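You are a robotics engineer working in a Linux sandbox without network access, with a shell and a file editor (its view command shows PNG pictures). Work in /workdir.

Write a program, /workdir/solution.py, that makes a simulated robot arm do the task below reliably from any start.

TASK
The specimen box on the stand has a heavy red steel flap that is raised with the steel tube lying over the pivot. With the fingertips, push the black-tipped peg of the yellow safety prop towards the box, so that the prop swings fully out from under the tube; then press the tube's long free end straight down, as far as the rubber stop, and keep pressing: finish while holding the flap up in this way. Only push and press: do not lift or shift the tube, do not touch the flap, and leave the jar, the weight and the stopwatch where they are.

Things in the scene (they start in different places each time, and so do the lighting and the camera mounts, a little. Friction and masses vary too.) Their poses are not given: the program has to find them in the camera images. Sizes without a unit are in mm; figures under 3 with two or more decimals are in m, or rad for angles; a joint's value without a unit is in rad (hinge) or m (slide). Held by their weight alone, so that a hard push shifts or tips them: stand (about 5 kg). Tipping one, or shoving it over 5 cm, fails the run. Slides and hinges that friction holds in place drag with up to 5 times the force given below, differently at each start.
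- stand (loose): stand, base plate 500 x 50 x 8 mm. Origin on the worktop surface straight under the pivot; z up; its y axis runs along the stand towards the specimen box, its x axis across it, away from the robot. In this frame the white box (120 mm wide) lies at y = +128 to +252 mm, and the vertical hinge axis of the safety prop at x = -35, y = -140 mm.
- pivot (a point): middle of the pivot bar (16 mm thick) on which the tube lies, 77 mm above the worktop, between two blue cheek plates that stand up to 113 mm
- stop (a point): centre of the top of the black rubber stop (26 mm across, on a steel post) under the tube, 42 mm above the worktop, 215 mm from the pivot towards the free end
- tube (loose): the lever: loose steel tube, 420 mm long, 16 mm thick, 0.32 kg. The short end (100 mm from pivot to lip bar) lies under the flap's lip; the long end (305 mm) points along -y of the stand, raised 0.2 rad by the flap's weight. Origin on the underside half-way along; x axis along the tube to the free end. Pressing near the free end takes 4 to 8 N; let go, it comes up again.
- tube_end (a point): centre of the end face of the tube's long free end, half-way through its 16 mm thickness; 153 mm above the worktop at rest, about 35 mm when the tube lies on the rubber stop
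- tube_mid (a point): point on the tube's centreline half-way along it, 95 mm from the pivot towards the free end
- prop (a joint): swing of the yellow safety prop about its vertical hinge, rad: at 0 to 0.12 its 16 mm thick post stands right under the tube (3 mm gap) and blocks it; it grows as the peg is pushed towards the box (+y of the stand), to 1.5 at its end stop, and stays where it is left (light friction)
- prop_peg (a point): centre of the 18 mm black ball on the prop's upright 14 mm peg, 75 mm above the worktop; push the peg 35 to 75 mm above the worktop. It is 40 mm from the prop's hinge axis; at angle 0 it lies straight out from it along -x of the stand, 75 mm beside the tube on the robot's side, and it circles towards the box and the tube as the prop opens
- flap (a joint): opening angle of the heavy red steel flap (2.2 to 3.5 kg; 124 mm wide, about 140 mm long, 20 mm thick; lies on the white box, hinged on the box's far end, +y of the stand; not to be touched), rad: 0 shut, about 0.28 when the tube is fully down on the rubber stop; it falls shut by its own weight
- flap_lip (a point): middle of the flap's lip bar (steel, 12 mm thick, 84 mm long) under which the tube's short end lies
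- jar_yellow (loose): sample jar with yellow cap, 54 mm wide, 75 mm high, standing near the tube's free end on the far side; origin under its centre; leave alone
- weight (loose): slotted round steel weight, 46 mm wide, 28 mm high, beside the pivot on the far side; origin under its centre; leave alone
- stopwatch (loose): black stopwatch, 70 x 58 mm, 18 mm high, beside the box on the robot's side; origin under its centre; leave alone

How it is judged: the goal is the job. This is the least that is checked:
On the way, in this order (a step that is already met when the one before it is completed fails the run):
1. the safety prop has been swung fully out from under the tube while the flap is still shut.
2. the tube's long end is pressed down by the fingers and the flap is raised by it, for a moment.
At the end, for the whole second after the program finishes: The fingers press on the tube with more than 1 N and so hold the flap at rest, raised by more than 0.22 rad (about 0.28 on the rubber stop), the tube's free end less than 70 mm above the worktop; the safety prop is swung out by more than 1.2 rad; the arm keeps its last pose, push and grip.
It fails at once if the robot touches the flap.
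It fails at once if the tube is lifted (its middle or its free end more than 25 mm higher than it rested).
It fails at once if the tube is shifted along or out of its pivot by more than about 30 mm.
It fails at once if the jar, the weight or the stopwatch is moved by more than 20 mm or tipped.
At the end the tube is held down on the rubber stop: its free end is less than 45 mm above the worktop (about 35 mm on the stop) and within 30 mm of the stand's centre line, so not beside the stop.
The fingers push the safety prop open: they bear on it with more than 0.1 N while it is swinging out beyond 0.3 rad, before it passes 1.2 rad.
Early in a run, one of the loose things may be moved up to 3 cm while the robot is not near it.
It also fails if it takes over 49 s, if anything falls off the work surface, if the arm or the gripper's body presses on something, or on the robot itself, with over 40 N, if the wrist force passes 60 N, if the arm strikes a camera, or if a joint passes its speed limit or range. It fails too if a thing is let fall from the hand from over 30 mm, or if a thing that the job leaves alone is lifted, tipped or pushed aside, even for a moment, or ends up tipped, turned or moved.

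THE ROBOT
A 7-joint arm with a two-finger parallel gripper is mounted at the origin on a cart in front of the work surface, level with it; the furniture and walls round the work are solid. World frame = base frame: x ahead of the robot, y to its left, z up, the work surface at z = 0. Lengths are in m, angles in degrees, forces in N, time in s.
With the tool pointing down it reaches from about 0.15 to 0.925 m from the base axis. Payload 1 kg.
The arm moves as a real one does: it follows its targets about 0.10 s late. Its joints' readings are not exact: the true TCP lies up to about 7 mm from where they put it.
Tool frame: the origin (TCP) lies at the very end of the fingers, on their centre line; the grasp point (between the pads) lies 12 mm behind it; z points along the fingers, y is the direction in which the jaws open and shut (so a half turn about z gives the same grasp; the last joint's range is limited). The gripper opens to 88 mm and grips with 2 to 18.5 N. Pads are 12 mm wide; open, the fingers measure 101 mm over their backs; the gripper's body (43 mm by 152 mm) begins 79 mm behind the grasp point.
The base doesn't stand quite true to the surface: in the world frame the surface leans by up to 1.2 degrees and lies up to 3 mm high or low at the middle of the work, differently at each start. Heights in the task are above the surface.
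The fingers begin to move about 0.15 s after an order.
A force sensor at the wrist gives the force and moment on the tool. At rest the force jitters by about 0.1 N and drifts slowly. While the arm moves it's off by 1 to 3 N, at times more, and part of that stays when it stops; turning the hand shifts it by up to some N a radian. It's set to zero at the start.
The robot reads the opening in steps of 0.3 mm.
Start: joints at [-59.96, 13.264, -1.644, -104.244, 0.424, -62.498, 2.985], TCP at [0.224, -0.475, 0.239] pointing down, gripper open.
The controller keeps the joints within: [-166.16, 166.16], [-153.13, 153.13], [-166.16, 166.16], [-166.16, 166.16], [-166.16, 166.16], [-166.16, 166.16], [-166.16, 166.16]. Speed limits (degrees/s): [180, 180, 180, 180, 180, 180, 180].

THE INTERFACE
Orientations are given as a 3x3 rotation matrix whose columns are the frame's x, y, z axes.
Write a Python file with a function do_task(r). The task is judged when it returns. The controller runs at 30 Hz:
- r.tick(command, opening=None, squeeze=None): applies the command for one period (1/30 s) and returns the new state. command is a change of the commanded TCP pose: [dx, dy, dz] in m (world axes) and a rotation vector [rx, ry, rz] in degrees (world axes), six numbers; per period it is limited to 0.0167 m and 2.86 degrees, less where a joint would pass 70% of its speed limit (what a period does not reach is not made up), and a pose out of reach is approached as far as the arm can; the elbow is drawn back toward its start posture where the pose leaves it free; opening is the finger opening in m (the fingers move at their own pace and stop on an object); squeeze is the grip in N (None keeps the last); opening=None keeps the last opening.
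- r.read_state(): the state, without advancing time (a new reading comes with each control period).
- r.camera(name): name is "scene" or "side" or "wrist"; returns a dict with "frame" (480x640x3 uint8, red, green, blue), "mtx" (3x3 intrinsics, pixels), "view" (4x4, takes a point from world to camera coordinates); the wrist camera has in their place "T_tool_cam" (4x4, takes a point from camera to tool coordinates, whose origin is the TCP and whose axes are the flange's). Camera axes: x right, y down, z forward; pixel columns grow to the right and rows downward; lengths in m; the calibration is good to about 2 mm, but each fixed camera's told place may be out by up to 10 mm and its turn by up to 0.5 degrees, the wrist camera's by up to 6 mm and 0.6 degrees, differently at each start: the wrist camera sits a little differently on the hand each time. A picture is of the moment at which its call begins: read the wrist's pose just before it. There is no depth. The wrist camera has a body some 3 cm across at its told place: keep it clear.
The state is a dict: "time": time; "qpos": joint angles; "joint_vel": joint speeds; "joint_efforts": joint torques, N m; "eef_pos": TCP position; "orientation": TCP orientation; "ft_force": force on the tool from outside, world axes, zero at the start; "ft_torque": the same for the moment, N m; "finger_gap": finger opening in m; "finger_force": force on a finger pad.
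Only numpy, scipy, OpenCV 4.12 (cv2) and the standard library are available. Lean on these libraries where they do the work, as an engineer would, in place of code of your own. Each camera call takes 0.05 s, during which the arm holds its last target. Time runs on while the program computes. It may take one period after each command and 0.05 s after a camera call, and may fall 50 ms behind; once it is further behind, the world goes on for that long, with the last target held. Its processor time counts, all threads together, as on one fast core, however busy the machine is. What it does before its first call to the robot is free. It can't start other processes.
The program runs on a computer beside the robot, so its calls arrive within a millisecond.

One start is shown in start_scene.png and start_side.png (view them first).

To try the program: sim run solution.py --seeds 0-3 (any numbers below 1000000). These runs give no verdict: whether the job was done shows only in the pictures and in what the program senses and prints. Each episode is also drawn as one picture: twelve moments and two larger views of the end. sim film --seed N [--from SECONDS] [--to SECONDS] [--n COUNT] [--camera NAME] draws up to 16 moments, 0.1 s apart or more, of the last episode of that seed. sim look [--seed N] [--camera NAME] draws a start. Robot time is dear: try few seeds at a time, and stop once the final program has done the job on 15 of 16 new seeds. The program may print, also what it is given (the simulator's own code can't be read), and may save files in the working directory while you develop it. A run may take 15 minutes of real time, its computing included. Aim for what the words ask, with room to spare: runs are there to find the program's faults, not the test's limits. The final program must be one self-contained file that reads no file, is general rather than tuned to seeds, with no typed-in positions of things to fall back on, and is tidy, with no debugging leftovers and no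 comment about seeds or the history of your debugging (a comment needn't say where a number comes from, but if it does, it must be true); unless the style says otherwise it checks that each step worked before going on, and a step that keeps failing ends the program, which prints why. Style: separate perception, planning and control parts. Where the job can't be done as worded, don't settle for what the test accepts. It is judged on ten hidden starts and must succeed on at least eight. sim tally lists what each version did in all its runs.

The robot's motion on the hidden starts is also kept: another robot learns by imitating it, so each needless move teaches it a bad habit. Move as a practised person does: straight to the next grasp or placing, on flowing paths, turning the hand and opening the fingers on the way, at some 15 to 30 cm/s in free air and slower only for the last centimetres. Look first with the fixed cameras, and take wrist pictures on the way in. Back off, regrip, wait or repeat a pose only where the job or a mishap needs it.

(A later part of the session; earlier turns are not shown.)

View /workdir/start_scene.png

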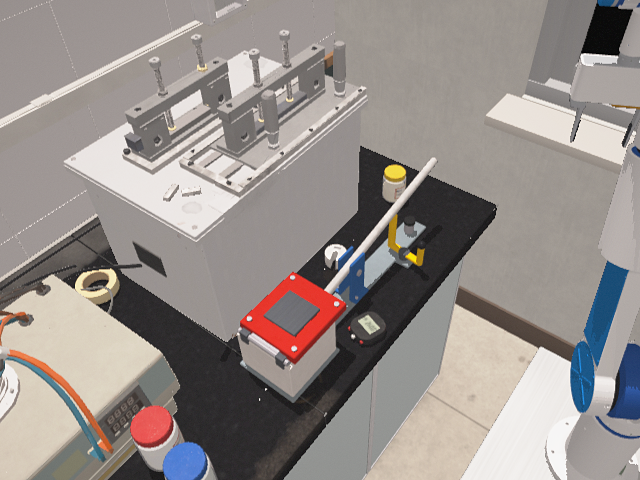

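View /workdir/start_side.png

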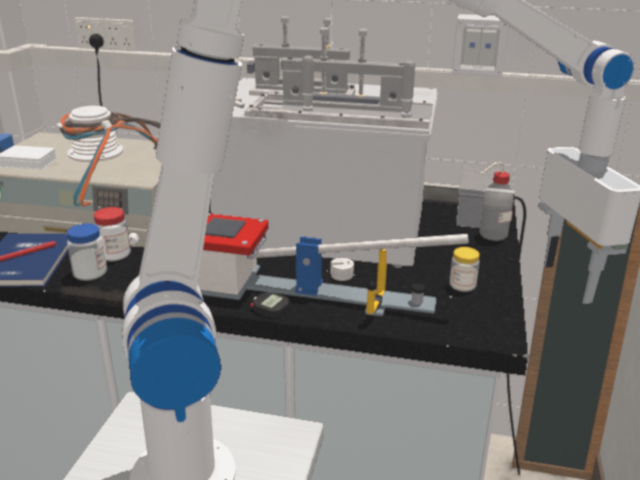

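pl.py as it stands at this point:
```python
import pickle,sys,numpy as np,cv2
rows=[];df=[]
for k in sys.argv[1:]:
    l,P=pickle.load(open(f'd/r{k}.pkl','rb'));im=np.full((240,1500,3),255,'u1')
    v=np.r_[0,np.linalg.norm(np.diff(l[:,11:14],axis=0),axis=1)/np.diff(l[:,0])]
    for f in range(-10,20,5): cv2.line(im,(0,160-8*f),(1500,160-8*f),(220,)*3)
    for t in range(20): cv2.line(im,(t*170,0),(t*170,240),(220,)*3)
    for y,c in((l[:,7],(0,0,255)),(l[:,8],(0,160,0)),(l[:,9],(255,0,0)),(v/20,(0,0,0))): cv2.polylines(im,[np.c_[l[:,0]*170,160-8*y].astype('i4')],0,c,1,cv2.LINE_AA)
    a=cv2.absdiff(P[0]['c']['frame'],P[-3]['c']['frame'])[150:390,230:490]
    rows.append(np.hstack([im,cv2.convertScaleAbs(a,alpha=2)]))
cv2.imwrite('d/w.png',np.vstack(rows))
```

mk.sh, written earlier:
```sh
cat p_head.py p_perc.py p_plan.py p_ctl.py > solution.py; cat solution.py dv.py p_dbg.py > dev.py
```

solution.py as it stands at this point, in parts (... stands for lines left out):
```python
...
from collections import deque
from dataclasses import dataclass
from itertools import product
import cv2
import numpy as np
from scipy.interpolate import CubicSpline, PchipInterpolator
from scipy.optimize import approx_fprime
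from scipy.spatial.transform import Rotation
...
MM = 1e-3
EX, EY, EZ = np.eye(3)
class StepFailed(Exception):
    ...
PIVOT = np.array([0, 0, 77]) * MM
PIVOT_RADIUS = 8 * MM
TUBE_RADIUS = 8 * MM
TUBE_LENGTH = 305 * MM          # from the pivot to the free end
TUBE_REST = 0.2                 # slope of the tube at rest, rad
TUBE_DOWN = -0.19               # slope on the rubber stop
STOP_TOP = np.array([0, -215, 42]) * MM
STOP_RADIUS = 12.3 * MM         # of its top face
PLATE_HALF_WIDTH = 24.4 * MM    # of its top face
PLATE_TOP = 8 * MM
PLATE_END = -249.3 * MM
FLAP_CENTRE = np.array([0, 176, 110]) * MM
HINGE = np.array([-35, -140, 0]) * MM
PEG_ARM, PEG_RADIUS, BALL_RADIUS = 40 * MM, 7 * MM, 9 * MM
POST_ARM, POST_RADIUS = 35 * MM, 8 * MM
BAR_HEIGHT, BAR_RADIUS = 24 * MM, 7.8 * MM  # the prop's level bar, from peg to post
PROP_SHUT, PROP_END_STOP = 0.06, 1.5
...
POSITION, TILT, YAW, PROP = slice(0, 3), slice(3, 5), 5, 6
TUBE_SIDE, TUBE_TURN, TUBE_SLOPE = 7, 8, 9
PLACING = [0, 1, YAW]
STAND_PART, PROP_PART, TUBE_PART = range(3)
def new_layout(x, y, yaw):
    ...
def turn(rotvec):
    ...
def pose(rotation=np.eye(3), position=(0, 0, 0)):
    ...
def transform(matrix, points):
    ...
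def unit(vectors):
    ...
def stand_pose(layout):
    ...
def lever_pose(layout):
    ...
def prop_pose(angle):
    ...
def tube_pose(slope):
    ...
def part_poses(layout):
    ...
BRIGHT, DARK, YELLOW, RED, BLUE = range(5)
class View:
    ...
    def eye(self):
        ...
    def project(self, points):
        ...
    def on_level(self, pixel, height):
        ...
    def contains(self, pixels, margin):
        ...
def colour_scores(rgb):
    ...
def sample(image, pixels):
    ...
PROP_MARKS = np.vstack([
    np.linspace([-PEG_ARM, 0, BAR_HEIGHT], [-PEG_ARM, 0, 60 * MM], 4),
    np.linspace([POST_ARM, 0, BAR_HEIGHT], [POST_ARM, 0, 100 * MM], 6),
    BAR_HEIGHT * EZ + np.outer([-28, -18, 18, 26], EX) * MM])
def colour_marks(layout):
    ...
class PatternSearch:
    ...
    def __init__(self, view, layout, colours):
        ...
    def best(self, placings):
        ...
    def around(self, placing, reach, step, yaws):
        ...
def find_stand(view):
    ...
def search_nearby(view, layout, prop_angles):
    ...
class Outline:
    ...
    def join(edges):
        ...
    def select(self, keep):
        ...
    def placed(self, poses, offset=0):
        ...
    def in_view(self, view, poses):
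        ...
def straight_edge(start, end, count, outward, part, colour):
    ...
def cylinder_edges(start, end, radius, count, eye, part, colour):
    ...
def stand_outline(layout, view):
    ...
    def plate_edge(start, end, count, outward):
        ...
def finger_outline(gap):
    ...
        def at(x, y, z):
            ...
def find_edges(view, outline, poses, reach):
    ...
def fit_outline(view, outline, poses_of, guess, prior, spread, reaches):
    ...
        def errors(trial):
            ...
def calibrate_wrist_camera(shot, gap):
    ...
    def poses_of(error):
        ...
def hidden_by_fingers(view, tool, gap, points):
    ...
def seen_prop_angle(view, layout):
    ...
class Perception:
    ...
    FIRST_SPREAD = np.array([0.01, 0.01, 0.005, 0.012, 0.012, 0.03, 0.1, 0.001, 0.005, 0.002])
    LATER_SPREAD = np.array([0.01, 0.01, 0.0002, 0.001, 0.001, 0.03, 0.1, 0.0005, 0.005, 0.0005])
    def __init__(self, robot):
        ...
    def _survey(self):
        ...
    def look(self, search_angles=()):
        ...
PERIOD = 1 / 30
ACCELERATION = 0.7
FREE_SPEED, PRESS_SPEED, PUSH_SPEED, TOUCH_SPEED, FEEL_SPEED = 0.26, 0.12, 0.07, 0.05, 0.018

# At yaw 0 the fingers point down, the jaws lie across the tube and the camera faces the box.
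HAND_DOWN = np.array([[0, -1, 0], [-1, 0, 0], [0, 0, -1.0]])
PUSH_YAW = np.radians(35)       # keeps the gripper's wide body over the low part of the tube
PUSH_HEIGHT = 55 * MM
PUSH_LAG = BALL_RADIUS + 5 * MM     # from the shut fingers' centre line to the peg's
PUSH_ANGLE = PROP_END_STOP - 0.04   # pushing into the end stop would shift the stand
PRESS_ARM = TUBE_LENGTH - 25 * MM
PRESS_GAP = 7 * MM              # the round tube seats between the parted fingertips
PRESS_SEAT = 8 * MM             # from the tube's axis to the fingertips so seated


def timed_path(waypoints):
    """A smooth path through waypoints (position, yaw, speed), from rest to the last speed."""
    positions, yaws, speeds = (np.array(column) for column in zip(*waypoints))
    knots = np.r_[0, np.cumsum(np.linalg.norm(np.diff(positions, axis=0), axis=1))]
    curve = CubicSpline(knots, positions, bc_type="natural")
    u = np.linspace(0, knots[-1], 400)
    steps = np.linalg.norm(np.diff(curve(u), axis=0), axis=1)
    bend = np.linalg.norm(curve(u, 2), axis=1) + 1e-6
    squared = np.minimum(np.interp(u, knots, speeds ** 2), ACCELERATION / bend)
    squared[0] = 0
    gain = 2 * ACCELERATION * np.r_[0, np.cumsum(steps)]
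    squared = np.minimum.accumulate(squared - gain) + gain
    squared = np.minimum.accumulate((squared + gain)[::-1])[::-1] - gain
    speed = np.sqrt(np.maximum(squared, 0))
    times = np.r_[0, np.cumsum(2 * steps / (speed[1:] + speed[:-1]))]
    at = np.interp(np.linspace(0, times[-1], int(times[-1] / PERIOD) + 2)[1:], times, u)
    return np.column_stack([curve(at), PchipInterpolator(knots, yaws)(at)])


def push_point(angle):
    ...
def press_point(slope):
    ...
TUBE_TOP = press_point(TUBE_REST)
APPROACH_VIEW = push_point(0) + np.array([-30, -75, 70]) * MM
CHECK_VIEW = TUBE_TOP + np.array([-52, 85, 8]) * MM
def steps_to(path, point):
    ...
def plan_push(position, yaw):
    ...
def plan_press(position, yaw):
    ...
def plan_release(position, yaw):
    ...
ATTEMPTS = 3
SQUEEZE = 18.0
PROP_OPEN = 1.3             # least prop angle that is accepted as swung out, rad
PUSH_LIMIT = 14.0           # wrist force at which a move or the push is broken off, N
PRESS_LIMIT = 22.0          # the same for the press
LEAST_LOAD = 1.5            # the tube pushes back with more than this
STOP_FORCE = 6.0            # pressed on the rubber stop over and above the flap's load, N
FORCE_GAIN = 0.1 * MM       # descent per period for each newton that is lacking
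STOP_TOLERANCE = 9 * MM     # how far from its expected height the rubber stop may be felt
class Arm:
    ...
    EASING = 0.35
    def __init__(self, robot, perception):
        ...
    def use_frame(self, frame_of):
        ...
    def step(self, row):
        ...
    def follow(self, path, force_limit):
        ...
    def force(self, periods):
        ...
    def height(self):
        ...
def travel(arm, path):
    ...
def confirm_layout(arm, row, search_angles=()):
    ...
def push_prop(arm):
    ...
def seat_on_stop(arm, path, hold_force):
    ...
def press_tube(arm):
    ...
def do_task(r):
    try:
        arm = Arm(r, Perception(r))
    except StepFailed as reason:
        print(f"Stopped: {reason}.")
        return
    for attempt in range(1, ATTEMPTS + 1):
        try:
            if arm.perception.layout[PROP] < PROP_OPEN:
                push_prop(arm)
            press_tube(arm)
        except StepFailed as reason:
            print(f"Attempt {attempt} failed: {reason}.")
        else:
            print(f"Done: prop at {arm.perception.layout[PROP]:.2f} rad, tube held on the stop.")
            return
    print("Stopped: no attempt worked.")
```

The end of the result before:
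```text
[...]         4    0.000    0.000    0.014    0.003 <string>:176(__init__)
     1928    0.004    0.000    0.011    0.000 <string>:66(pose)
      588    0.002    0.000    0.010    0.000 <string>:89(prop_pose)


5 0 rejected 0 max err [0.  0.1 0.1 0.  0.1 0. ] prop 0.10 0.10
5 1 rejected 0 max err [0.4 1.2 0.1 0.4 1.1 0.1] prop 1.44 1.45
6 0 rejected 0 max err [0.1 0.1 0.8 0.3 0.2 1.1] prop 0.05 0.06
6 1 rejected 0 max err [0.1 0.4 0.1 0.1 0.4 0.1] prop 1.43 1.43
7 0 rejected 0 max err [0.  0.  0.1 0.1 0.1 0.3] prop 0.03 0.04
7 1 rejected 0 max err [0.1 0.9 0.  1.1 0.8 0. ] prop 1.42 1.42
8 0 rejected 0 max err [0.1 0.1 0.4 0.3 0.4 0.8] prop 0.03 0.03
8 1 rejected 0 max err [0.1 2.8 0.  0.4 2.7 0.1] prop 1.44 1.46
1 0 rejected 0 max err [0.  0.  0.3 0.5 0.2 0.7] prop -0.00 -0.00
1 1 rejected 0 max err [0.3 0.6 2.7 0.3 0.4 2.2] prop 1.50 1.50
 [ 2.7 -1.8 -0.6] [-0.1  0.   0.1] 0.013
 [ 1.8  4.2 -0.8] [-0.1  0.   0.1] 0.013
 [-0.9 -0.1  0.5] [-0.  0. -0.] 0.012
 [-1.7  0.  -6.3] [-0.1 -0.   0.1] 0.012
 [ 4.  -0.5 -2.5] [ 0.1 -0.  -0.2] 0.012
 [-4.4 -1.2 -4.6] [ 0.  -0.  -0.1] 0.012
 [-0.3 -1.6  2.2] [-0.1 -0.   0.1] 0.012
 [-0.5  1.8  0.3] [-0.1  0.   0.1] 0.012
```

```bash
cd /workdir; python3 - <<'E'
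s=open('p_plan.py').read()
a='''    positions, yaws, speeds = ('''
s=s.replace(a,'''    if np.linalg.norm(waypoints[1][0] - waypoints[0][0]) < 15 * MM:
        waypoints = waypoints[:1] + waypoints[2:]
'''+a)
open('p_plan.py','w').write(s)
E
sh mk.sh
for c in "A 1 [-.021,.021]" "B 2 [-.024,0]"; do set -- $c; cat solution.py > f$1.py; cat >> f$1.py <<E
_lk=Perception.look;_n=[0]
def _f(self,*a):
    ok=_lk(self,*a);_n[0]+=1
    if _n[0]==$2: self.layout[:2]+=$3
    return ok
Perception.look=_f
E
cat dv.py p_dbg.py >> f$1.py; sim run f$1.py --seeds 8; done; python3 pl.py 9 10
```

```text
seed 8: ran (12.55 s)
  peaks (forces smoothed over 0.04 s; joint_speed as a share of its limit): {'wrist_N': 14.66, 'joint_speed': 0.37}
  printed:
    look t=1.32 True hinge [ 454.8 -240.2   58.7] press [ 490.  -371.7  147.1] tilt/yaw [ 0.   0.8 -0.7] prop 0.012 side 0.0 turn 0.10 slope 0.2025 0.038
    look t=3.97 False hinge [ 454.8 -240.2   58.7] press [ 490.  -371.7  147.1] tilt/yaw [ 0.   0.8 -0.7] prop 0.012 side 0.0 turn 0.10 slope 0.2025 0.027
    look t=4.28 True hinge [ 475.5 -262.1   58.9] press [ 510.6 -393.7  147.3] tilt/yaw [ 0.   0.9 -0.8] prop 0.020 side 0.1 turn 0.09 slope 0.2025 0.068
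    Attempt 1 failed: the prop has swung only 0.02 rad.
    look t=4.90 True hinge [ 474.7 -262.1   58.9] press [ 510.6 -393.6  147.3] tilt/yaw [ 0.   0.9 -0.7] prop 0.021 side 0.4 turn 0.14 slope 0.2025 0.046
    look t=7.62 True hinge [ 475.8 -263.1   59. ] press [ 509.9 -394.7  147.5] tilt/yaw [-0.   0.9 -1. ] prop 1.449 side 0.3 turn -0.07 slope 0.2025 0.051
    Done: prop at 1.45 rad, tube held on the stop.
    end 10.1
    after [   0.4 -279.4   49.3   -1.5    0.9   10.9    6.9] [   0.4 -279.4   49.3   -0.9    0.2   10.3    6.9]
    log 9
seed 8 drawn, picture: /workdir/pics/film_19_8.png
1 run
seed 8: ran (14.5 s)
  peaks (forces smoothed over 0.04 s; joint_speed as a share of its limit): {'wrist_N': 13.87, 'joint_speed': 0.25}
  printed:
    look t=1.32 True hinge [ 475.8 -261.2   58.7] press [ 511.  -392.7  147.1] tilt/yaw [ 0.   0.8 -0.7] prop 0.012 side 0.0 turn 0.10 slope 0.2025 0.044
    look t=3.97 True hinge [ 451.9 -263.3   58.8] press [ 485.8 -395.1  147.3] tilt/yaw [ 0.   0.9 -1.1] prop 1.480 side -0.0 turn 0.02 slope 0.2025 0.026
    Attempt 1 failed: the fingers are not on the tube.
    look t=9.05 False hinge [ 451.9 -263.3   58.8] press [ 485.8 -395.1  147.3] tilt/yaw [ 0.   0.9 -1.1] prop 1.480 side -0.0 turn 0.02 slope 0.2025 0.019
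    look t=9.37 True hinge [ 475.  -262.    58.9] press [ 508.8 -393.6  147.4] tilt/yaw [-0.   0.8 -0.8] prop 1.498 side -0.2 turn -0.10 slope 0.2025 0.111
    Done: prop at 1.50 rad, tube held on the stop.
    end 12.05
    after [   0.2 -279.4   49.6   -1.2    1.    10.6    6.9] [   0.2 -279.4   49.6   -1.1    0.7   10.2    6.9]
    log 10
seed 8 drawn, picture: /workdir/pics/film_20_8.png
1 run
```

```bash
cd /workdir; python3 - <<'E'
def rep(s,a,b):
    assert s.count(a)==1,a
    return s.replace(a,b)
s=open('p_plan.py').read()
s=rep(s,"PROP_END_STOP - 0.04   # pushing into the end stop would shift the stand","PROP_END_STOP - 0.06   # pushing into the end stop can shift the stand")
open('p_plan.py','w').write(s)
s=open('p_ctl.py').read()
s=rep(s,'''            print(f"Done: prop at {arm.perception.layout[PROP]:.2f} rad, tube held on the stop.")
''','''            print(f"Done: prop at {arm.perception.layout[PROP]:.2f} rad, tube held on the stop with "
                  f"{arm.force(3)[2]:.1f} N, fingertips {arm.height() / MM:.0f} mm above the worktop.")
''')
open('p_ctl.py','w').write(s)
E
sh mk.sh; cat solution.py | head -c 29000; awk 'length>100{print FILENAME": "FNR}' solution.py
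```

```bash
cd /workdir; tail -c +29001 solution.py
```

```text
"""Swing the safety prop aside, then press the lever tube onto its stop and hold the flap up.

Perception  finds the stand in the fixed cameras, calibrates the wrist camera on the
            fingertips, and fits the outline of stand, prop and tube to wrist pictures.
Planning    lays out the fingertip paths in the stand's frame.
Control     follows those paths, watches the wrist force and checks each step.
"""
from collections import deque
from dataclasses import dataclass
from itertools import product

import cv2
import numpy as np
from scipy.interpolate import CubicSpline, PchipInterpolator
from scipy.optimize import approx_fprime
from scipy.spatial.transform import Rotation

cv2.setNumThreads(1)

MM = 1e-3
EX, EY, EZ = np.eye(3)


class StepFailed(Exception):
    """A step of the job did not work."""


# ---------------------------------------------------------------------------
# Geometry (stand frame: origin under the pivot, y towards the box, z up)
# ---------------------------------------------------------------------------

PIVOT = np.array([0, 0, 77]) * MM
PIVOT_RADIUS = 8 * MM
TUBE_RADIUS = 8 * MM
TUBE_LENGTH = 305 * MM          # from the pivot to the free end
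TUBE_REST = 0.2                 # slope of the tube at rest, rad
TUBE_DOWN = -0.19               # slope on the rubber stop
STOP_TOP = np.array([0, -215, 42]) * MM
STOP_RADIUS = 12.3 * MM         # of its top face
PLATE_HALF_WIDTH = 24.4 * MM    # of its top face
PLATE_TOP = 8 * MM
PLATE_END = -249.3 * MM
FLAP_CENTRE = np.array([0, 176, 110]) * MM
HINGE = np.array([-35, -140, 0]) * MM
PEG_ARM, PEG_RADIUS, BALL_RADIUS = 40 * MM, 7 * MM, 9 * MM
POST_ARM, POST_RADIUS = 35 * MM, 8 * MM
BAR_HEIGHT, BAR_RADIUS = 24 * MM, 7.8 * MM  # the prop's level bar, from peg to post
PROP_SHUT, PROP_END_STOP = 0.06, 1.5

# A layout is the vector of all that is measured about the stand and its parts.
POSITION, TILT, YAW, PROP = slice(0, 3), slice(3, 5), 5, 6
TUBE_SIDE, TUBE_TURN, TUBE_SLOPE = 7, 8, 9
PLACING = [0, 1, YAW]
STAND_PART, PROP_PART, TUBE_PART = range(3)


def new_layout(x, y, yaw):
    """Layout of a level stand with the prop shut and the tube at rest."""
    return np.array([x, y, 0, 0, 0, yaw, PROP_SHUT, 0, 0, TUBE_REST])


def turn(rotvec):
    return Rotation.from_rotvec(rotvec).as_matrix()


def pose(rotation=np.eye(3), position=(0, 0, 0)):
    matrix = np.eye(4)
    matrix[:3, :3], matrix[:3, 3] = rotation, position
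    return matrix


def transform(matrix, points):
    return points @ matrix[:3, :3].T + matrix[:3, 3]


def unit(vectors):
    return vectors / np.linalg.norm(vectors, axis=-1, keepdims=True)


def stand_pose(layout):
    return pose(turn([*layout[TILT], 0]) @ turn(layout[YAW] * EZ), layout[POSITION])


def lever_pose(layout):
    """The stand's frame, shifted and turned the little that puts the tube on its centre line."""
    return stand_pose(layout) @ pose(turn(layout[TUBE_TURN] * EZ), layout[TUBE_SIDE] * EX)


def prop_pose(angle):
    """The prop in the stand frame: origin on the hinge, x from the peg to the post."""
    return pose(turn(-angle * EZ), HINGE)


def tube_pose(slope):
    """The tube in the lever frame: origin on its axis over the pivot, free end along -y."""
    rotation = turn(-slope * EX)
    return pose(rotation, PIVOT + rotation[:, 2] * (PIVOT_RADIUS + TUBE_RADIUS))


def part_poses(layout):
    """World poses of the stand, the prop and the tube."""
    stand = stand_pose(layout)
    return np.array([stand, stand @ prop_pose(layout[PROP]),
                     lever_pose(layout) @ tube_pose(layout[TUBE_SLOPE])])


# ---------------------------------------------------------------------------
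# Perception
# ---------------------------------------------------------------------------

BRIGHT, DARK, YELLOW, RED, BLUE = range(5)


@dataclass
class View:
    """A picture, its intrinsics, and the transform from the reference frame to the camera."""
    frame: np.ndarray
    mtx: np.ndarray
    to_camera: np.ndarray

    @property
    def eye(self):
        return np.linalg.inv(self.to_camera)[:3, 3]

    def project(self, points):
        pixels = transform(self.to_camera, points) @ self.mtx.T
        return pixels[..., :2] / np.maximum(pixels[..., 2:], 1e-3)

    def on_level(self, pixel, height):
        """The point at the given height that is seen at a pixel."""
        ray = self.to_camera[:3, :3].T @ np.linalg.solve(self.mtx, [*pixel, 1])
        return self.eye + ray * (height - self.eye[2]) / ray[2]

    def contains(self, pixels, margin):
        size = np.array(self.frame.shape[1::-1])
        return np.all((pixels >= margin) & (pixels < size - 1 - margin), axis=-1)


def colour_scores(rgb):
    """How bright, dark, yellow, red and blue each pixel is, from 0 to 1 (first axis)."""
    r, g, b = np.moveaxis(rgb.astype(np.float32) / 255, -1, 0)
    grey = (r + g + b) / 3
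    gain = 1.6 / (np.maximum(np.maximum(r, g), b) + 0.15)
    return np.clip([grey, 1 - grey, gain * (np.minimum(r, g) - b) - 0.2,
                    gain * (r - np.maximum(g, b)) - 0.2, gain * (b - r) - 0.3], 0, 1)


def sample(image, pixels):
    """Interpolated image values at a 2-D array of pixels, zero outside the image."""
    return cv2.remap(image, pixels.astype(np.float32), None, cv2.INTER_LINEAR)


# Coarse search: slide a pattern of coloured points over the picture.

PROP_MARKS = np.vstack([
    np.linspace([-PEG_ARM, 0, BAR_HEIGHT], [-PEG_ARM, 0, 60 * MM], 4),
    np.linspace([POST_ARM, 0, BAR_HEIGHT], [POST_ARM, 0, 100 * MM], 6),
    BAR_HEIGHT * EZ + np.outer([-28, -18, 18, 26], EX) * MM])


def colour_marks(layout):
    """For each colour, points in the stand frame that should show it."""
    return {
        YELLOW: transform(prop_pose(layout[PROP]), PROP_MARKS),
        BRIGHT: np.vstack([transform(tube_pose(TUBE_REST), np.linspace(-0.04 * EY, -0.29 * EY, 8)),
                           np.array(list(product([-20, 20], [-244, -185], [8]))) * MM]),
        DARK: np.array([*product([-31, 31], [-244, -185], [0]), (0, -256, 0), STOP_TOP / MM]) * MM,
        BLUE: np.array(list(product([-16], [-12, 12], [20, 50, 100]))) * MM,
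        RED: FLAP_CENTRE + np.array(list(product([-48, 48], [-50, 0, 50], [0]))) * MM,
    }


class PatternSearch:
    """Finds the placing (x, y, yaw) of the stand that best explains a picture's colours."""

    def __init__(self, view, layout, colours):
        self.view, self.height = view, layout[2]
        self.marks = {colour: colour_marks(layout)[colour] for colour in colours}
        self.scores = colour_scores(cv2.resize(view.frame, None, fx=0.5, fy=0.5,
                                               interpolation=cv2.INTER_AREA))

    def best(self, placings):
        """The best of the placings and its match, from 0 to 1."""
        x, y, yaw = placings.T[:, :, None]
        cos, sin = np.cos(yaw), np.sin(yaw)
        match = 0
        for colour, marks in self.marks.items():
            u, v, w = marks.T
            points = np.stack(np.broadcast_arrays(
                x + cos * u - sin * v, y + sin * u + cos * v, w + self.height), axis=-1)
            match += sample(self.scores[colour], self.view.project(points) / 2 - 0.25).mean(axis=1)
        return placings[match.argmax()], match.max() / len(self.marks)

    def around(self, placing, reach, step, yaws):
        shifts = np.arange(-reach, reach + step / 2, step)
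        grid = np.stack(np.meshgrid(shifts, shifts, np.radians(yaws)), axis=-1)
        return self.best(placing + grid.reshape(-1, 3))


def find_stand(view):
    """Placing of the stand in a fixed camera's view, tried at each blue patch, and its match."""
    search = PatternSearch(view, new_layout(0, 0, 0), (YELLOW, BRIGHT, BLUE, RED))
    blue = (search.scores[BLUE] > 0.2).astype(np.uint8)
    _, _, stats, centres = cv2.connectedComponentsWithStats(blue)
    seeds = [view.on_level(2 * centre + 0.5, 60 * MM)
             for centre, area in zip(centres[1:], stats[1:, cv2.CC_STAT_AREA]) if 25 < area < 700]
    if not seeds:
        return np.zeros(3), 0.0
    placing, _ = search.best(np.array([(x, y, yaw) for x, y, _ in seeds
                                       for yaw in np.radians(np.arange(-180, 180, 3))]))
    placing, _ = search.around(placing, 30 * MM, 5 * MM, np.arange(-8, 9, 2))
    return search.around(placing, 4 * MM, 2 * MM, np.arange(-2, 2.1, 1))


def search_nearby(view, layout, prop_angles):
    """Placing of the stand in a wrist view, near the layout's, for the best of the prop angles."""
    results = []
    for angle in prop_angles:
        trial = layout.copy()
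        trial[PROP] = angle
        search = PatternSearch(view, trial, (YELLOW, BRIGHT, DARK))
        placing, _ = search.around(layout[PLACING], 60 * MM, 5 * MM, (-4, 0, 4))
        results.append(search.around(placing, 10 * MM, 2 * MM, np.arange(-4, 4.1, 1)))
    return max(results, key=lambda result: result[1])[0]


# Fine fit: move a model until its outline lies on the picture's edges.

@dataclass
class Outline:
    """Points on the silhouette of a model, each given in the frame of its part."""
    points: np.ndarray
    along: np.ndarray       # direction of the edge
    outward: np.ndarray     # direction that leaves the body
    part: np.ndarray
    colour: np.ndarray      # the colour score that drops on leaving the body

    @staticmethod
    def join(edges):
        """Collect edges given as (points, along, outward, part, colour)."""
        columns = [(points, np.broadcast_to(along, points.shape),
                    np.broadcast_to(outward, points.shape),
                    np.full(len(points), part), np.full(len(points), colour))
                   for points, along, outward, part, colour in edges]
        return Outline(*map(np.concatenate, zip(*columns)))

    def select(self, keep):
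        return Outline(*(column[keep] for column in vars(self).values()))

    def placed(self, poses, offset=0):
        own = poses[self.part]
        return np.einsum("nij,nj->ni", own[:, :3, :3], self.points + offset) + own[:, :3, 3]

    def in_view(self, view, poses):
        """Pixels of the points and the outward normals of the edges there."""
        pixels = view.project(self.placed(poses))
        along = view.project(self.placed(poses, MM * self.along)) - pixels
        outward = view.project(self.placed(poses, MM * self.outward)) - pixels
        normals = unit(along[:, ::-1] * [1, -1])
        return pixels, normals * np.sign(np.sum(normals * outward, axis=1, keepdims=True) + 1e-12)


def straight_edge(start, end, count, outward, part, colour):
    return np.linspace(start, end, count), unit(end - start), outward, part, colour


def cylinder_edges(start, end, radius, count, eye, part, colour):
    """The two silhouette lines of a cylinder seen from eye."""
    axis = unit(end - start)
    to_eye = eye - start - axis * np.dot(eye - start, axis)
    sine = radius / np.linalg.norm(to_eye)
    across = np.cross(axis, unit(to_eye)) * np.sqrt(1 - sine ** 2)
    normals = [sine * unit(to_eye) + side * across for side in (-1, 1)]
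    return [straight_edge(start + radius * n, end + radius * n, count, n, part, colour)
            for n in normals]


def stand_outline(layout, view):
    """The outline of base plate, rubber stop, prop and tube, as far as it shows clearly."""
    poses = part_poses(layout)
    eye, prop_eye, tube_eye = (transform(np.linalg.inv(p), view.eye) for p in poses)

    def plate_edge(start, end, count, outward):
        drop = PLATE_TOP * EZ * (np.dot(eye - start, outward) > 0)
        return straight_edge(start - drop, end - drop, count, outward, STAND_PART, BRIGHT)

    corner = np.array([0, PLATE_END, PLATE_TOP])
    half = PLATE_HALF_WIDTH * EX
    edges = [plate_edge(corner - 0.8 * half, corner + 0.8 * half, 12, -EY)]
    for side, near, far in ((1, 5, 210), (-1, 5, 75), (-1, 135, 210)):
        start = corner + side * half
        edges.append(plate_edge(start + near * MM * EY, start + far * MM * EY,
                                (far - near) // 8, side * EX))

    away = STOP_TOP - eye
    angles = np.arctan2(away[1], away[0]) + np.linspace(-1.7, 1.7, 16)
    rim = np.outer(np.cos(angles), EX) + np.outer(np.sin(angles), EY)
    edges.append((STOP_TOP + STOP_RADIUS * rim, np.cross(EZ, rim), rim, STAND_PART, DARK))

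    bar, peg, post = BAR_HEIGHT * EZ, -PEG_ARM * EX, POST_ARM * EX
    for start, end, radius, count in (
            (post + 40 * MM * EZ, post + 105 * MM * EZ, POST_RADIUS, 12),
            (peg + 38 * MM * EZ, peg + 60 * MM * EZ, PEG_RADIUS, 7),
            (bar - 16 * MM * EX, bar - 31 * MM * EX, BAR_RADIUS, 5),
            (bar + 16 * MM * EX, bar + 25 * MM * EX, BAR_RADIUS, 3)):
        edges += cylinder_edges(start, end, radius, count, prop_eye, PROP_PART, YELLOW)
    edges += cylinder_edges(-0.03 * EY, -(TUBE_LENGTH - 0.01) * EY, TUBE_RADIUS, 40,
                            tube_eye, TUBE_PART, BRIGHT)

    # The tube hides what lies under it, and has no clear edge against the bright plate.
    outline = Outline.join(edges)
    points = outline.placed(poses)
    rays = transform(np.linalg.inv(poses[TUBE_PART]), points) - tube_eye
    past_tube = np.abs(unit(np.cross(rays, EY)) @ tube_eye) > TUBE_RADIUS + 1.5 * MM
    rays = transform(np.linalg.inv(poses[STAND_PART]), points) - eye
    behind = eye - rays * eye[2] / rays[:, 2:]
    past_plate = ((np.abs(behind[:, 0]) > PLATE_HALF_WIDTH + 6 * MM)
                  | (behind[:, 1] < PLATE_END - 6 * MM))
    return outline.select(np.where(outline.part == TUBE_PART, past_plate, past_tube))


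def finger_outline(gap):
    """Silhouette of the two fingers as the wrist camera sees it, in the tool frame."""
    edges = []
    for side in (-1, 1):
        def at(x, y, z):
            return np.array([x * MM, side * (gap / 2 + y * MM), z * MM])
        edges += [straight_edge(at(5, 3.8, 0), at(5, 5.6, 0), 6, EX + EZ, 0, DARK),
                  straight_edge(at(5, 6.5, -4), at(5.6, 8.1, -38), 10, side * EY, 0, DARK),
                  straight_edge(at(-4.7, 0, -6), at(-5, 0, -44), 10, -side * EY, 0, DARK)]
    return Outline.join(edges)


def find_edges(view, outline, poses, reach):
    """Search across the outline for edges; returns their pixels, normals and which were found."""
    pixels, normals = outline.in_view(view, poses)
    offsets = np.arange(-reach - 2, reach + 3)
    strips = sample(view.frame, pixels[:, None] + offsets[:, None] * normals[:, None])
    rows = np.arange(len(pixels))
    profiles = colour_scores(strips)[outline.colour, rows]
    drop = profiles[:, :-2] - profiles[:, 2:]
    nearness = np.exp(-0.5 * (offsets[2:-2] / reach) ** 2)
    peak = (np.minimum(drop[:, 1:-1], 0.2 + 0.2 * drop[:, 1:-1]) * nearness).argmax(axis=1) + 1
    before, at, after = (drop[rows, peak + k] for k in (-1, 0, 1))
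    shift = np.clip(0.5 * (before - after) / np.minimum(before - 2 * at + after, -1e-6), -1, 1)
    found = (at > 0.06) & view.contains(pixels, reach + 2)
    return pixels + (offsets[peak + 1] + shift)[:, None] * normals, normals, found


def fit_outline(view, outline, poses_of, guess, prior, spread, reaches):
    """Fit parameters, held loosely to a prior, so that the outline lies on the picture's edges.

    Returns the parameters and, for each outline point, whether an edge confirms it.
    """
    scaled = (guess - prior) / spread
    for reach in reaches:
        targets, normals, found = find_edges(view, outline, poses_of(prior + scaled * spread), reach)

        def errors(trial):
            pixels = view.project(outline.placed(poses_of(prior + trial * spread)))
            return np.sum((pixels - targets) * normals, axis=1)

        # One Gauss-Newton step, reweighted so that stray edges lose their say.
        jacobian, start = approx_fprime(scaled, errors, 1e-4), errors(scaled)
        left = start
        for tolerance in reach * np.array([1, 0.5, 0.25, 0.15, 0.15]):
            weighted = jacobian.T * found / (1 + (left / tolerance) ** 2)
            change = np.linalg.solve(weighted @ jacobian + np.eye(len(scaled)),
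                                     -weighted @ start - scaled)
            left = start + jacobian @ change
        scaled = scaled + change
    return prior + scaled * spread, found & (np.abs(left) < 0.5 * reach)


def calibrate_wrist_camera(shot, gap):
    """The wrist camera's true pose on the tool, from where it sees the open fingers."""
    told = shot["T_tool_cam"]
    view = View(shot["frame"], shot["mtx"], np.linalg.inv(told))
    outline = finger_outline(gap)

    def poses_of(error):
        return pose(turn(error[3:]), error[:3] + view.eye - turn(error[3:]) @ view.eye)[None]

    steps = np.arange(-9, 9.1, 1.5) * MM
    shifts = np.array(list(product(steps, steps, steps[::2])))
    pixels = view.project(outline.points + shifts[:, None])
    _, normals = outline.in_view(view, np.eye(4)[None])
    grey = cv2.cvtColor(view.frame, cv2.COLOR_RGB2GRAY).astype(np.float32)
    contrast = sample(grey, pixels + 4 * normals) - sample(grey, pixels - 4 * normals)
    guess = np.r_[shifts[np.minimum(contrast, 60).sum(axis=1).argmax()], 0, 0, 0]
    spread = np.repeat([5 * MM, np.radians(0.15)], 3)
    error, confirmed = fit_outline(view, outline, poses_of, guess, np.zeros(6), spread, (7, 4))
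    if confirmed.mean() < 0.6:
        raise StepFailed("the fingers are not where the wrist camera should see them")
    return np.linalg.inv(poses_of(error)[0]) @ told


def hidden_by_fingers(view, tool, gap, points):
    """Which world points are covered in the picture by the fingers or the gripper's body."""
    mask = np.zeros(view.frame.shape[:2], np.uint8)
    fingers = [(x, y * (gap / 2 / MM + back), z) for x, y, (back, z) in
               product((-8, 8), (-1, 1), ((8.5, 2), (16, -80)))]
    for corners in (fingers, list(product((-22, 22), (-76, 76), (-91,)))):
        pixels = view.project(transform(tool, np.array(corners) * MM))
        cv2.fillConvexPoly(mask, cv2.convexHull(pixels.astype(np.int32)), 1)
    return sample(mask, view.project(points)[None])[0] > 0


def seen_prop_angle(view, layout):
    """The prop angle that puts the most of the prop on yellow."""
    angles = np.arange(0, PROP_END_STOP + 0.01, 0.05)
    marks = np.array([transform(prop_pose(angle), PROP_MARKS) for angle in angles])
    pixels = view.project(transform(stand_pose(layout), marks))
    return angles[colour_scores(sample(view.frame, pixels))[YELLOW].sum(axis=1).argmax()]


class Perception:
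    """Keeps the best estimate of the layout, in the world frame as the arm's joints report it."""

    # How far each entry of the layout is expected to lie from its guess. Once the worktop's
    # height and lean have been seen from the side, views from overhead should not alter them.
    FIRST_SPREAD = np.array([0.01, 0.01, 0.005, 0.012, 0.012, 0.03, 0.1, 0.001, 0.005, 0.002])
    LATER_SPREAD = np.array([0.01, 0.01, 0.0002, 0.001, 0.001, 0.03, 0.1, 0.0005, 0.005, 0.0005])

    def __init__(self, robot):
        self.robot = robot
        self.layout, self.spread = self._survey(), self.FIRST_SPREAD
        gap = robot.read_state()["finger_gap"]
        self.mount = calibrate_wrist_camera(robot.camera("wrist"), gap)

    def _survey(self):
        """Rough layout from the fixed cameras."""
        shots = [self.robot.camera(name) for name in ("scene", "side")]
        results = [find_stand(View(s["frame"], s["mtx"], s["view"])) for s in shots]
        best, match = max(results, key=lambda result: result[1])
        if match < 0.35:
            raise StepFailed("the fixed cameras do not show the stand")
        agreeing = [placing for placing, _ in results
                    if np.all(np.abs(placing - best) < [0.05, 0.05, 0.15])]
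        return new_layout(*np.mean(agreeing, axis=0))

    def look(self, search_angles=()):
        """Update the layout from a wrist picture; False unless stand and prop are confirmed.

        Given prop angles to try, the stand is first searched for some centimetres around.
        """
        state = self.robot.read_state()
        shot = self.robot.camera("wrist")
        tool = pose(state["orientation"], state["eef_pos"])
        view = View(shot["frame"], shot["mtx"], np.linalg.inv(tool @ self.mount))

        guess = self.layout.copy()
        if search_angles:
            guess[PLACING] = search_nearby(view, guess, search_angles)
        guess[PROP] = seen_prop_angle(view, guess)

        outline = stand_outline(guess, view)
        points = outline.placed(part_poses(guess))
        outline = outline.select(view.contains(view.project(points), 8)
                                 & ~hidden_by_fingers(view, tool, state["finger_gap"], points))
        needed = [STAND_PART, PROP_PART]
        visible = np.bincount(outline.part, minlength=3)[needed]
        if visible.min() < 10:
            return False
        layout, confirmed = fit_outline(view, outline, part_poses, guess, guess, self.spread,
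                                        (18, 10, 5))
        if np.any(np.bincount(outline.part[confirmed], minlength=3)[needed] < 0.55 * visible):
            return False
        self.layout, self.spread = layout, self.LATER_SPREAD
        return True


# ---------------------------------------------------------------------------
# Planning (a path is a row per control period: x, y, z and hand yaw in the stand frame)
# ---------------------------------------------------------------------------

PERIOD = 1 / 30
ACCELERATION = 0.7
FREE_SPEED, PRESS_SPEED, PUSH_SPEED, TOUCH_SPEED, FEEL_SPEED = 0.26, 0.12, 0.07, 0.05, 0.018

# At yaw 0 the fingers point down, the jaws lie across the tube and the camera faces the box.
HAND_DOWN = np.array([[0, -1, 0], [-1, 0, 0], [0, 0, -1.0]])
PUSH_YAW = np.radians(35)       # keeps the gripper's wide body over the low part of the tube
PUSH_HEIGHT = 55 * MM
PUSH_LAG = BALL_RADIUS + 5 * MM     # from the shut fingers' centre line to the peg's
PUSH_ANGLE = PROP_END_STOP - 0.06   # pushing into the end stop can shift the stand
PRESS_ARM = TUBE_LENGTH - 25 * MM
PRESS_GAP = 7 * MM              # the round tube seats between the parted fingertips
PRESS_SEAT = 8 * MM             # from the tube's axis to the fingertips so seated


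def timed_path(waypoints):
    """A smooth path through waypoints (position, yaw, speed), from rest to the last speed."""
    if np.linalg.norm(waypoints[1][0] - waypoints[0][0]) < 15 * MM:
        waypoints = waypoints[:1] + waypoints[2:]
    positions, yaws, speeds = (np.array(column) for column in zip(*waypoints))
    knots = np.r_[0, np.cumsum(np.linalg.norm(np.diff(positions, axis=0), axis=1))]
    curve = CubicSpline(knots, positions, bc_type="natural")
    u = np.linspace(0, knots[-1], 400)
    steps = np.linalg.norm(np.diff(curve(u), axis=0), axis=1)
    bend = np.linalg.norm(curve(u, 2), axis=1) + 1e-6
    squared = np.minimum(np.interp(u, knots, speeds ** 2), ACCELERATION / bend)
    squared[0] = 0
    gain = 2 * ACCELERATION * np.r_[0, np.cumsum(steps)]
    squared = np.minimum.accumulate(squared - gain) + gain
    squared = np.minimum.accumulate((squared + gain)[::-1])[::-1] - gain
    speed = np.sqrt(np.maximum(squared, 0))
    times = np.r_[0, np.cumsum(2 * steps / (speed[1:] + speed[:-1]))]
    at = np.interp(np.linspace(0, times[-1], int(times[-1] / PERIOD) + 2)[1:], times, u)
    return np.column_stack([curve(at), PchipInterpolator(knots, yaws)(at)])


def push_point(angle):
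    """Where the fingertips are when they have pushed the prop to this angle."""
    return transform(prop_pose(angle), np.array([-PEG_ARM, -PUSH_LAG, PUSH_HEIGHT]))


def press_point(slope):
    """Where the fingertips are when they hold the tube at this slope."""
    return transform(tube_pose(slope), -PRESS_ARM * EY) + PRESS_SEAT * EZ


TUBE_TOP = press_point(TUBE_REST)
APPROACH_VIEW = push_point(0) + np.array([-30, -75, 70]) * MM
CHECK_VIEW = TUBE_TOP + np.array([-52, 85, 8]) * MM


def steps_to(path, point):
    """The number of rows of a path up to its nearest approach to a point."""
    return np.linalg.norm(path[:, :3] - point, axis=1).argmin() + 1


def plan_push(position, yaw):
    """Glide down behind the peg and carry on along its arc."""
    return timed_path([
        (position, yaw, FREE_SPEED),
        (APPROACH_VIEW, PUSH_YAW, FREE_SPEED),
        (push_point(0) + np.array([-4, -24, 12]) * MM, PUSH_YAW, 0.12),
        *[(push_point(angle), PUSH_YAW, PUSH_SPEED) for angle in np.linspace(0, 1.1, 5)],
        (push_point(PUSH_ANGLE), PUSH_YAW, 0)])


def plan_press(position, yaw):
    """Rise from the peg if still there, arch over to the tube and press it down to the stop."""
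    rise = [(position + np.array([-12, -12, 35]) * MM, yaw, FREE_SPEED),
            (CHECK_VIEW, PUSH_YAW / 2, FREE_SPEED)]
    return timed_path([
        (position, yaw, FREE_SPEED),
        *(rise if position[2] < 2 * PUSH_HEIGHT else []),
        (TUBE_TOP + np.array([-16, 22, 36]) * MM, 0, FREE_SPEED),
        (TUBE_TOP + np.array([-1, 2, 20]) * MM, 0, 0.1),
        (TUBE_TOP + 5 * MM * EZ, 0, TOUCH_SPEED),
        (press_point(TUBE_REST - 0.015), 0, TOUCH_SPEED),
        *[(press_point(slope), 0, PRESS_SPEED) for slope in (0.12, 0, -0.1)],
        (press_point(TUBE_DOWN), 0, FEEL_SPEED)])


def plan_release(position, yaw):
    """Let the tube come up again and go back to where the prop can be checked."""
    return timed_path([
        (position, yaw, PRESS_SPEED),
        ((position + TUBE_TOP) / 2 + 15 * MM * EZ, yaw, PRESS_SPEED),
        (TUBE_TOP + 30 * MM * EZ, yaw, PRESS_SPEED),
        (CHECK_VIEW, PUSH_YAW / 2, 0)])


# ---------------------------------------------------------------------------
# Control
# ---------------------------------------------------------------------------

ATTEMPTS = 3
SQUEEZE = 18.0
PROP_OPEN = 1.3             # least prop angle that is accepted as swung out, rad
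PUSH_LIMIT = 14.0           # wrist force at which a move or the push is broken off, N
PRESS_LIMIT = 22.0          # the same for the press
LEAST_LOAD = 1.5            # the tube pushes back with more than this
STOP_FORCE = 6.0            # pressed on the rubber stop over and above the flap's load, N
FORCE_GAIN = 0.1 * MM       # descent per period for each newton that is lacking
STOP_TOLERANCE = 9 * MM     # how far from its expected height the rubber stop may be felt


class Arm:
    """Moves the hand in a frame tied to the stand, easing in each new estimate of that frame."""

    EASING = 0.35

    def __init__(self, robot, perception):
        self.robot, self.perception = robot, perception
        self.state = robot.read_state()
        self.target = pose(self.state["orientation"], self.state["eef_pos"])
        self.eased = np.array([perception.layout, perception.layout])
        self.frame_of = stand_pose
        self.opening = None
        self.forces = [self.state["ft_force"]]

    def use_frame(self, frame_of):
        """Work in this frame from now on; returns the hand's position and yaw in it."""
        self.frame_of = frame_of
        layout = self.eased[1]
        position = transform(np.linalg.inv(frame_of(layout)), self.target[:3, 3])
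        heading = turn(-layout[YAW] * EZ) @ self.target[:3, :3] @ HAND_DOWN.T
        return position, np.arctan2(heading[1, 0], heading[0, 0])

    def step(self, row):
        """Command one row of a path."""
        self.eased[0] += self.EASING * (self.perception.layout - self.eased[0])
        self.eased[1] += self.EASING * (self.eased[0] - self.eased[1])
        layout = self.eased[1]
        shift = transform(self.frame_of(layout), row[:3]) - self.target[:3, 3]
        shift *= min(1, 15 * MM / (np.linalg.norm(shift) + 1e-9))
        wanted = turn((layout[YAW] + row[3]) * EZ) @ HAND_DOWN
        twist = Rotation.from_matrix(wanted @ self.target[:3, :3].T).as_rotvec()
        twist *= min(1, np.radians(2.5) / (np.linalg.norm(twist) + 1e-9))
        self.target = pose(turn(twist) @ self.target[:3, :3], self.target[:3, 3] + shift)
        self.state = self.robot.tick(np.r_[shift, np.degrees(twist)], self.opening, SQUEEZE)
        self.forces.append(self.state["ft_force"])

    def follow(self, path, force_limit):
        """Follow a path; False if it was broken off because the wrist force passed the limit."""
        for row in path:
            self.step(row)
            if np.linalg.norm(self.force(2)) > force_limit:
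                return False
        return True

    def force(self, periods):
        """The wrist force over the last few periods."""
        return np.median(self.forces[-periods:], axis=0)

    def height(self):
        """Measured height of the fingertips in the working frame."""
        frame = self.frame_of(self.eased[1])
        return transform(np.linalg.inv(frame), self.state["eef_pos"])[2]


def travel(arm, path):
    """Follow a stretch of path on which nothing should be met."""
    if not arm.follow(path, PUSH_LIMIT):
        raise StepFailed("the hand met something in free air")


def confirm_layout(arm, row, seasolution.py: 357
solution.py: 723
solution.py: 724
```

```text
rch_angles=()):
    """Take a wrist picture; if it is unclear, halt at this row of the path and search widely."""
    if arm.perception.look(search_angles):
        return
    arm.follow([row] * 8, np.inf)
    if not arm.perception.look((PROP_SHUT, PROP_END_STOP / 2, PROP_END_STOP)):
        raise StepFailed("the wrist camera cannot make out the stand")


def push_prop(arm):
    """Swing the prop out, looking at the stand on the way in."""
    arm.opening = 0.0
    path = plan_push(*arm.use_frame(stand_pose))
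    view, touch = (steps_to(path, point) for point in (APPROACH_VIEW, push_point(0)))
    travel(arm, path[:view])
    confirm_layout(arm, path[view - 1], (arm.perception.layout[PROP],))
    travel(arm, path[view:touch])
    arm.follow(path[touch:], PUSH_LIMIT)


def seat_on_stop(arm, path, hold_force):
    """Follow the last of the press until the rubber stop is felt, and settle on it."""
    for row in path:
        arm.step(row)
        if arm.force(2)[2] > hold_force:
            break
    row = row.copy()
    stop_height = press_point(TUBE_DOWN)[2]
    heights = deque(maxlen=10)
    for _ in range(round(3 / PERIOD)):
        lacking = hold_force - arm.force(2)[2]
        row[2] -= FORCE_GAIN * np.clip(lacking, -STOP_FORCE, STOP_FORCE)
        arm.step(row)
        heights.append(arm.height())
        if heights[-1] < stop_height - STOP_TOLERANCE:
            raise StepFailed("the tube did not meet the rubber stop")
        if len(heights) == heights.maxlen and np.ptp(heights) < 0.5 * MM and abs(lacking) < 2.5:
            if heights[-1] > stop_height + STOP_TOLERANCE:
                raise StepFailed("the tube sticks above the rubber stop")
            return
    raise StepFailed("the press did not settle")


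def press_tube(arm):
    """Check the prop on the way to the tube, then press the tube down and keep it there."""
    path = plan_press(*arm.use_frame(lever_pose))
    view, above, low = (steps_to(path, point) for point in
                        (CHECK_VIEW, TUBE_TOP + 3 * MM * EZ, press_point(TUBE_DOWN + 0.04)))
    arm.follow(path[:view], np.inf)
    confirm_layout(arm, path[view - 1])
    if arm.perception.layout[PROP] < PROP_OPEN:
        raise StepFailed(f"the prop has swung only {arm.perception.layout[PROP]:.2f} rad")
    arm.opening = PRESS_GAP
    travel(arm, path[view:above])
    unloaded = arm.force(8)[2]
    try:
        if not arm.follow(path[above:low], PRESS_LIMIT):
            raise StepFailed("the tube is blocked above the rubber stop")
        flap_load = arm.force(12)[2]
        if flap_load - unloaded < LEAST_LOAD:
            raise StepFailed("the fingers are not on the tube")
        seat_on_stop(arm, path[low:], flap_load + STOP_FORCE)
    except StepFailed:
        arm.follow(plan_release(*arm.use_frame(lever_pose)), np.inf)
        raise


def do_task(r):
    try:
        arm = Arm(r, Perception(r))
    except StepFailed as reason:
        print(f"Stopped: {reason}.")
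        return
    for attempt in range(1, ATTEMPTS + 1):
        try:
            if arm.perception.layout[PROP] < PROP_OPEN:
                push_prop(arm)
            press_tube(arm)
        except StepFailed as reason:
            print(f"Attempt {attempt} failed: {reason}.")
        else:
            print(f"Done: prop at {arm.perception.layout[PROP]:.2f} rad, tube held on the stop with "
                  f"{arm.force(3)[2]:.1f} N, fingertips {arm.height() / MM:.0f} mm above the worktop.")
            return
    print("Stopped: no attempt worked.")
```

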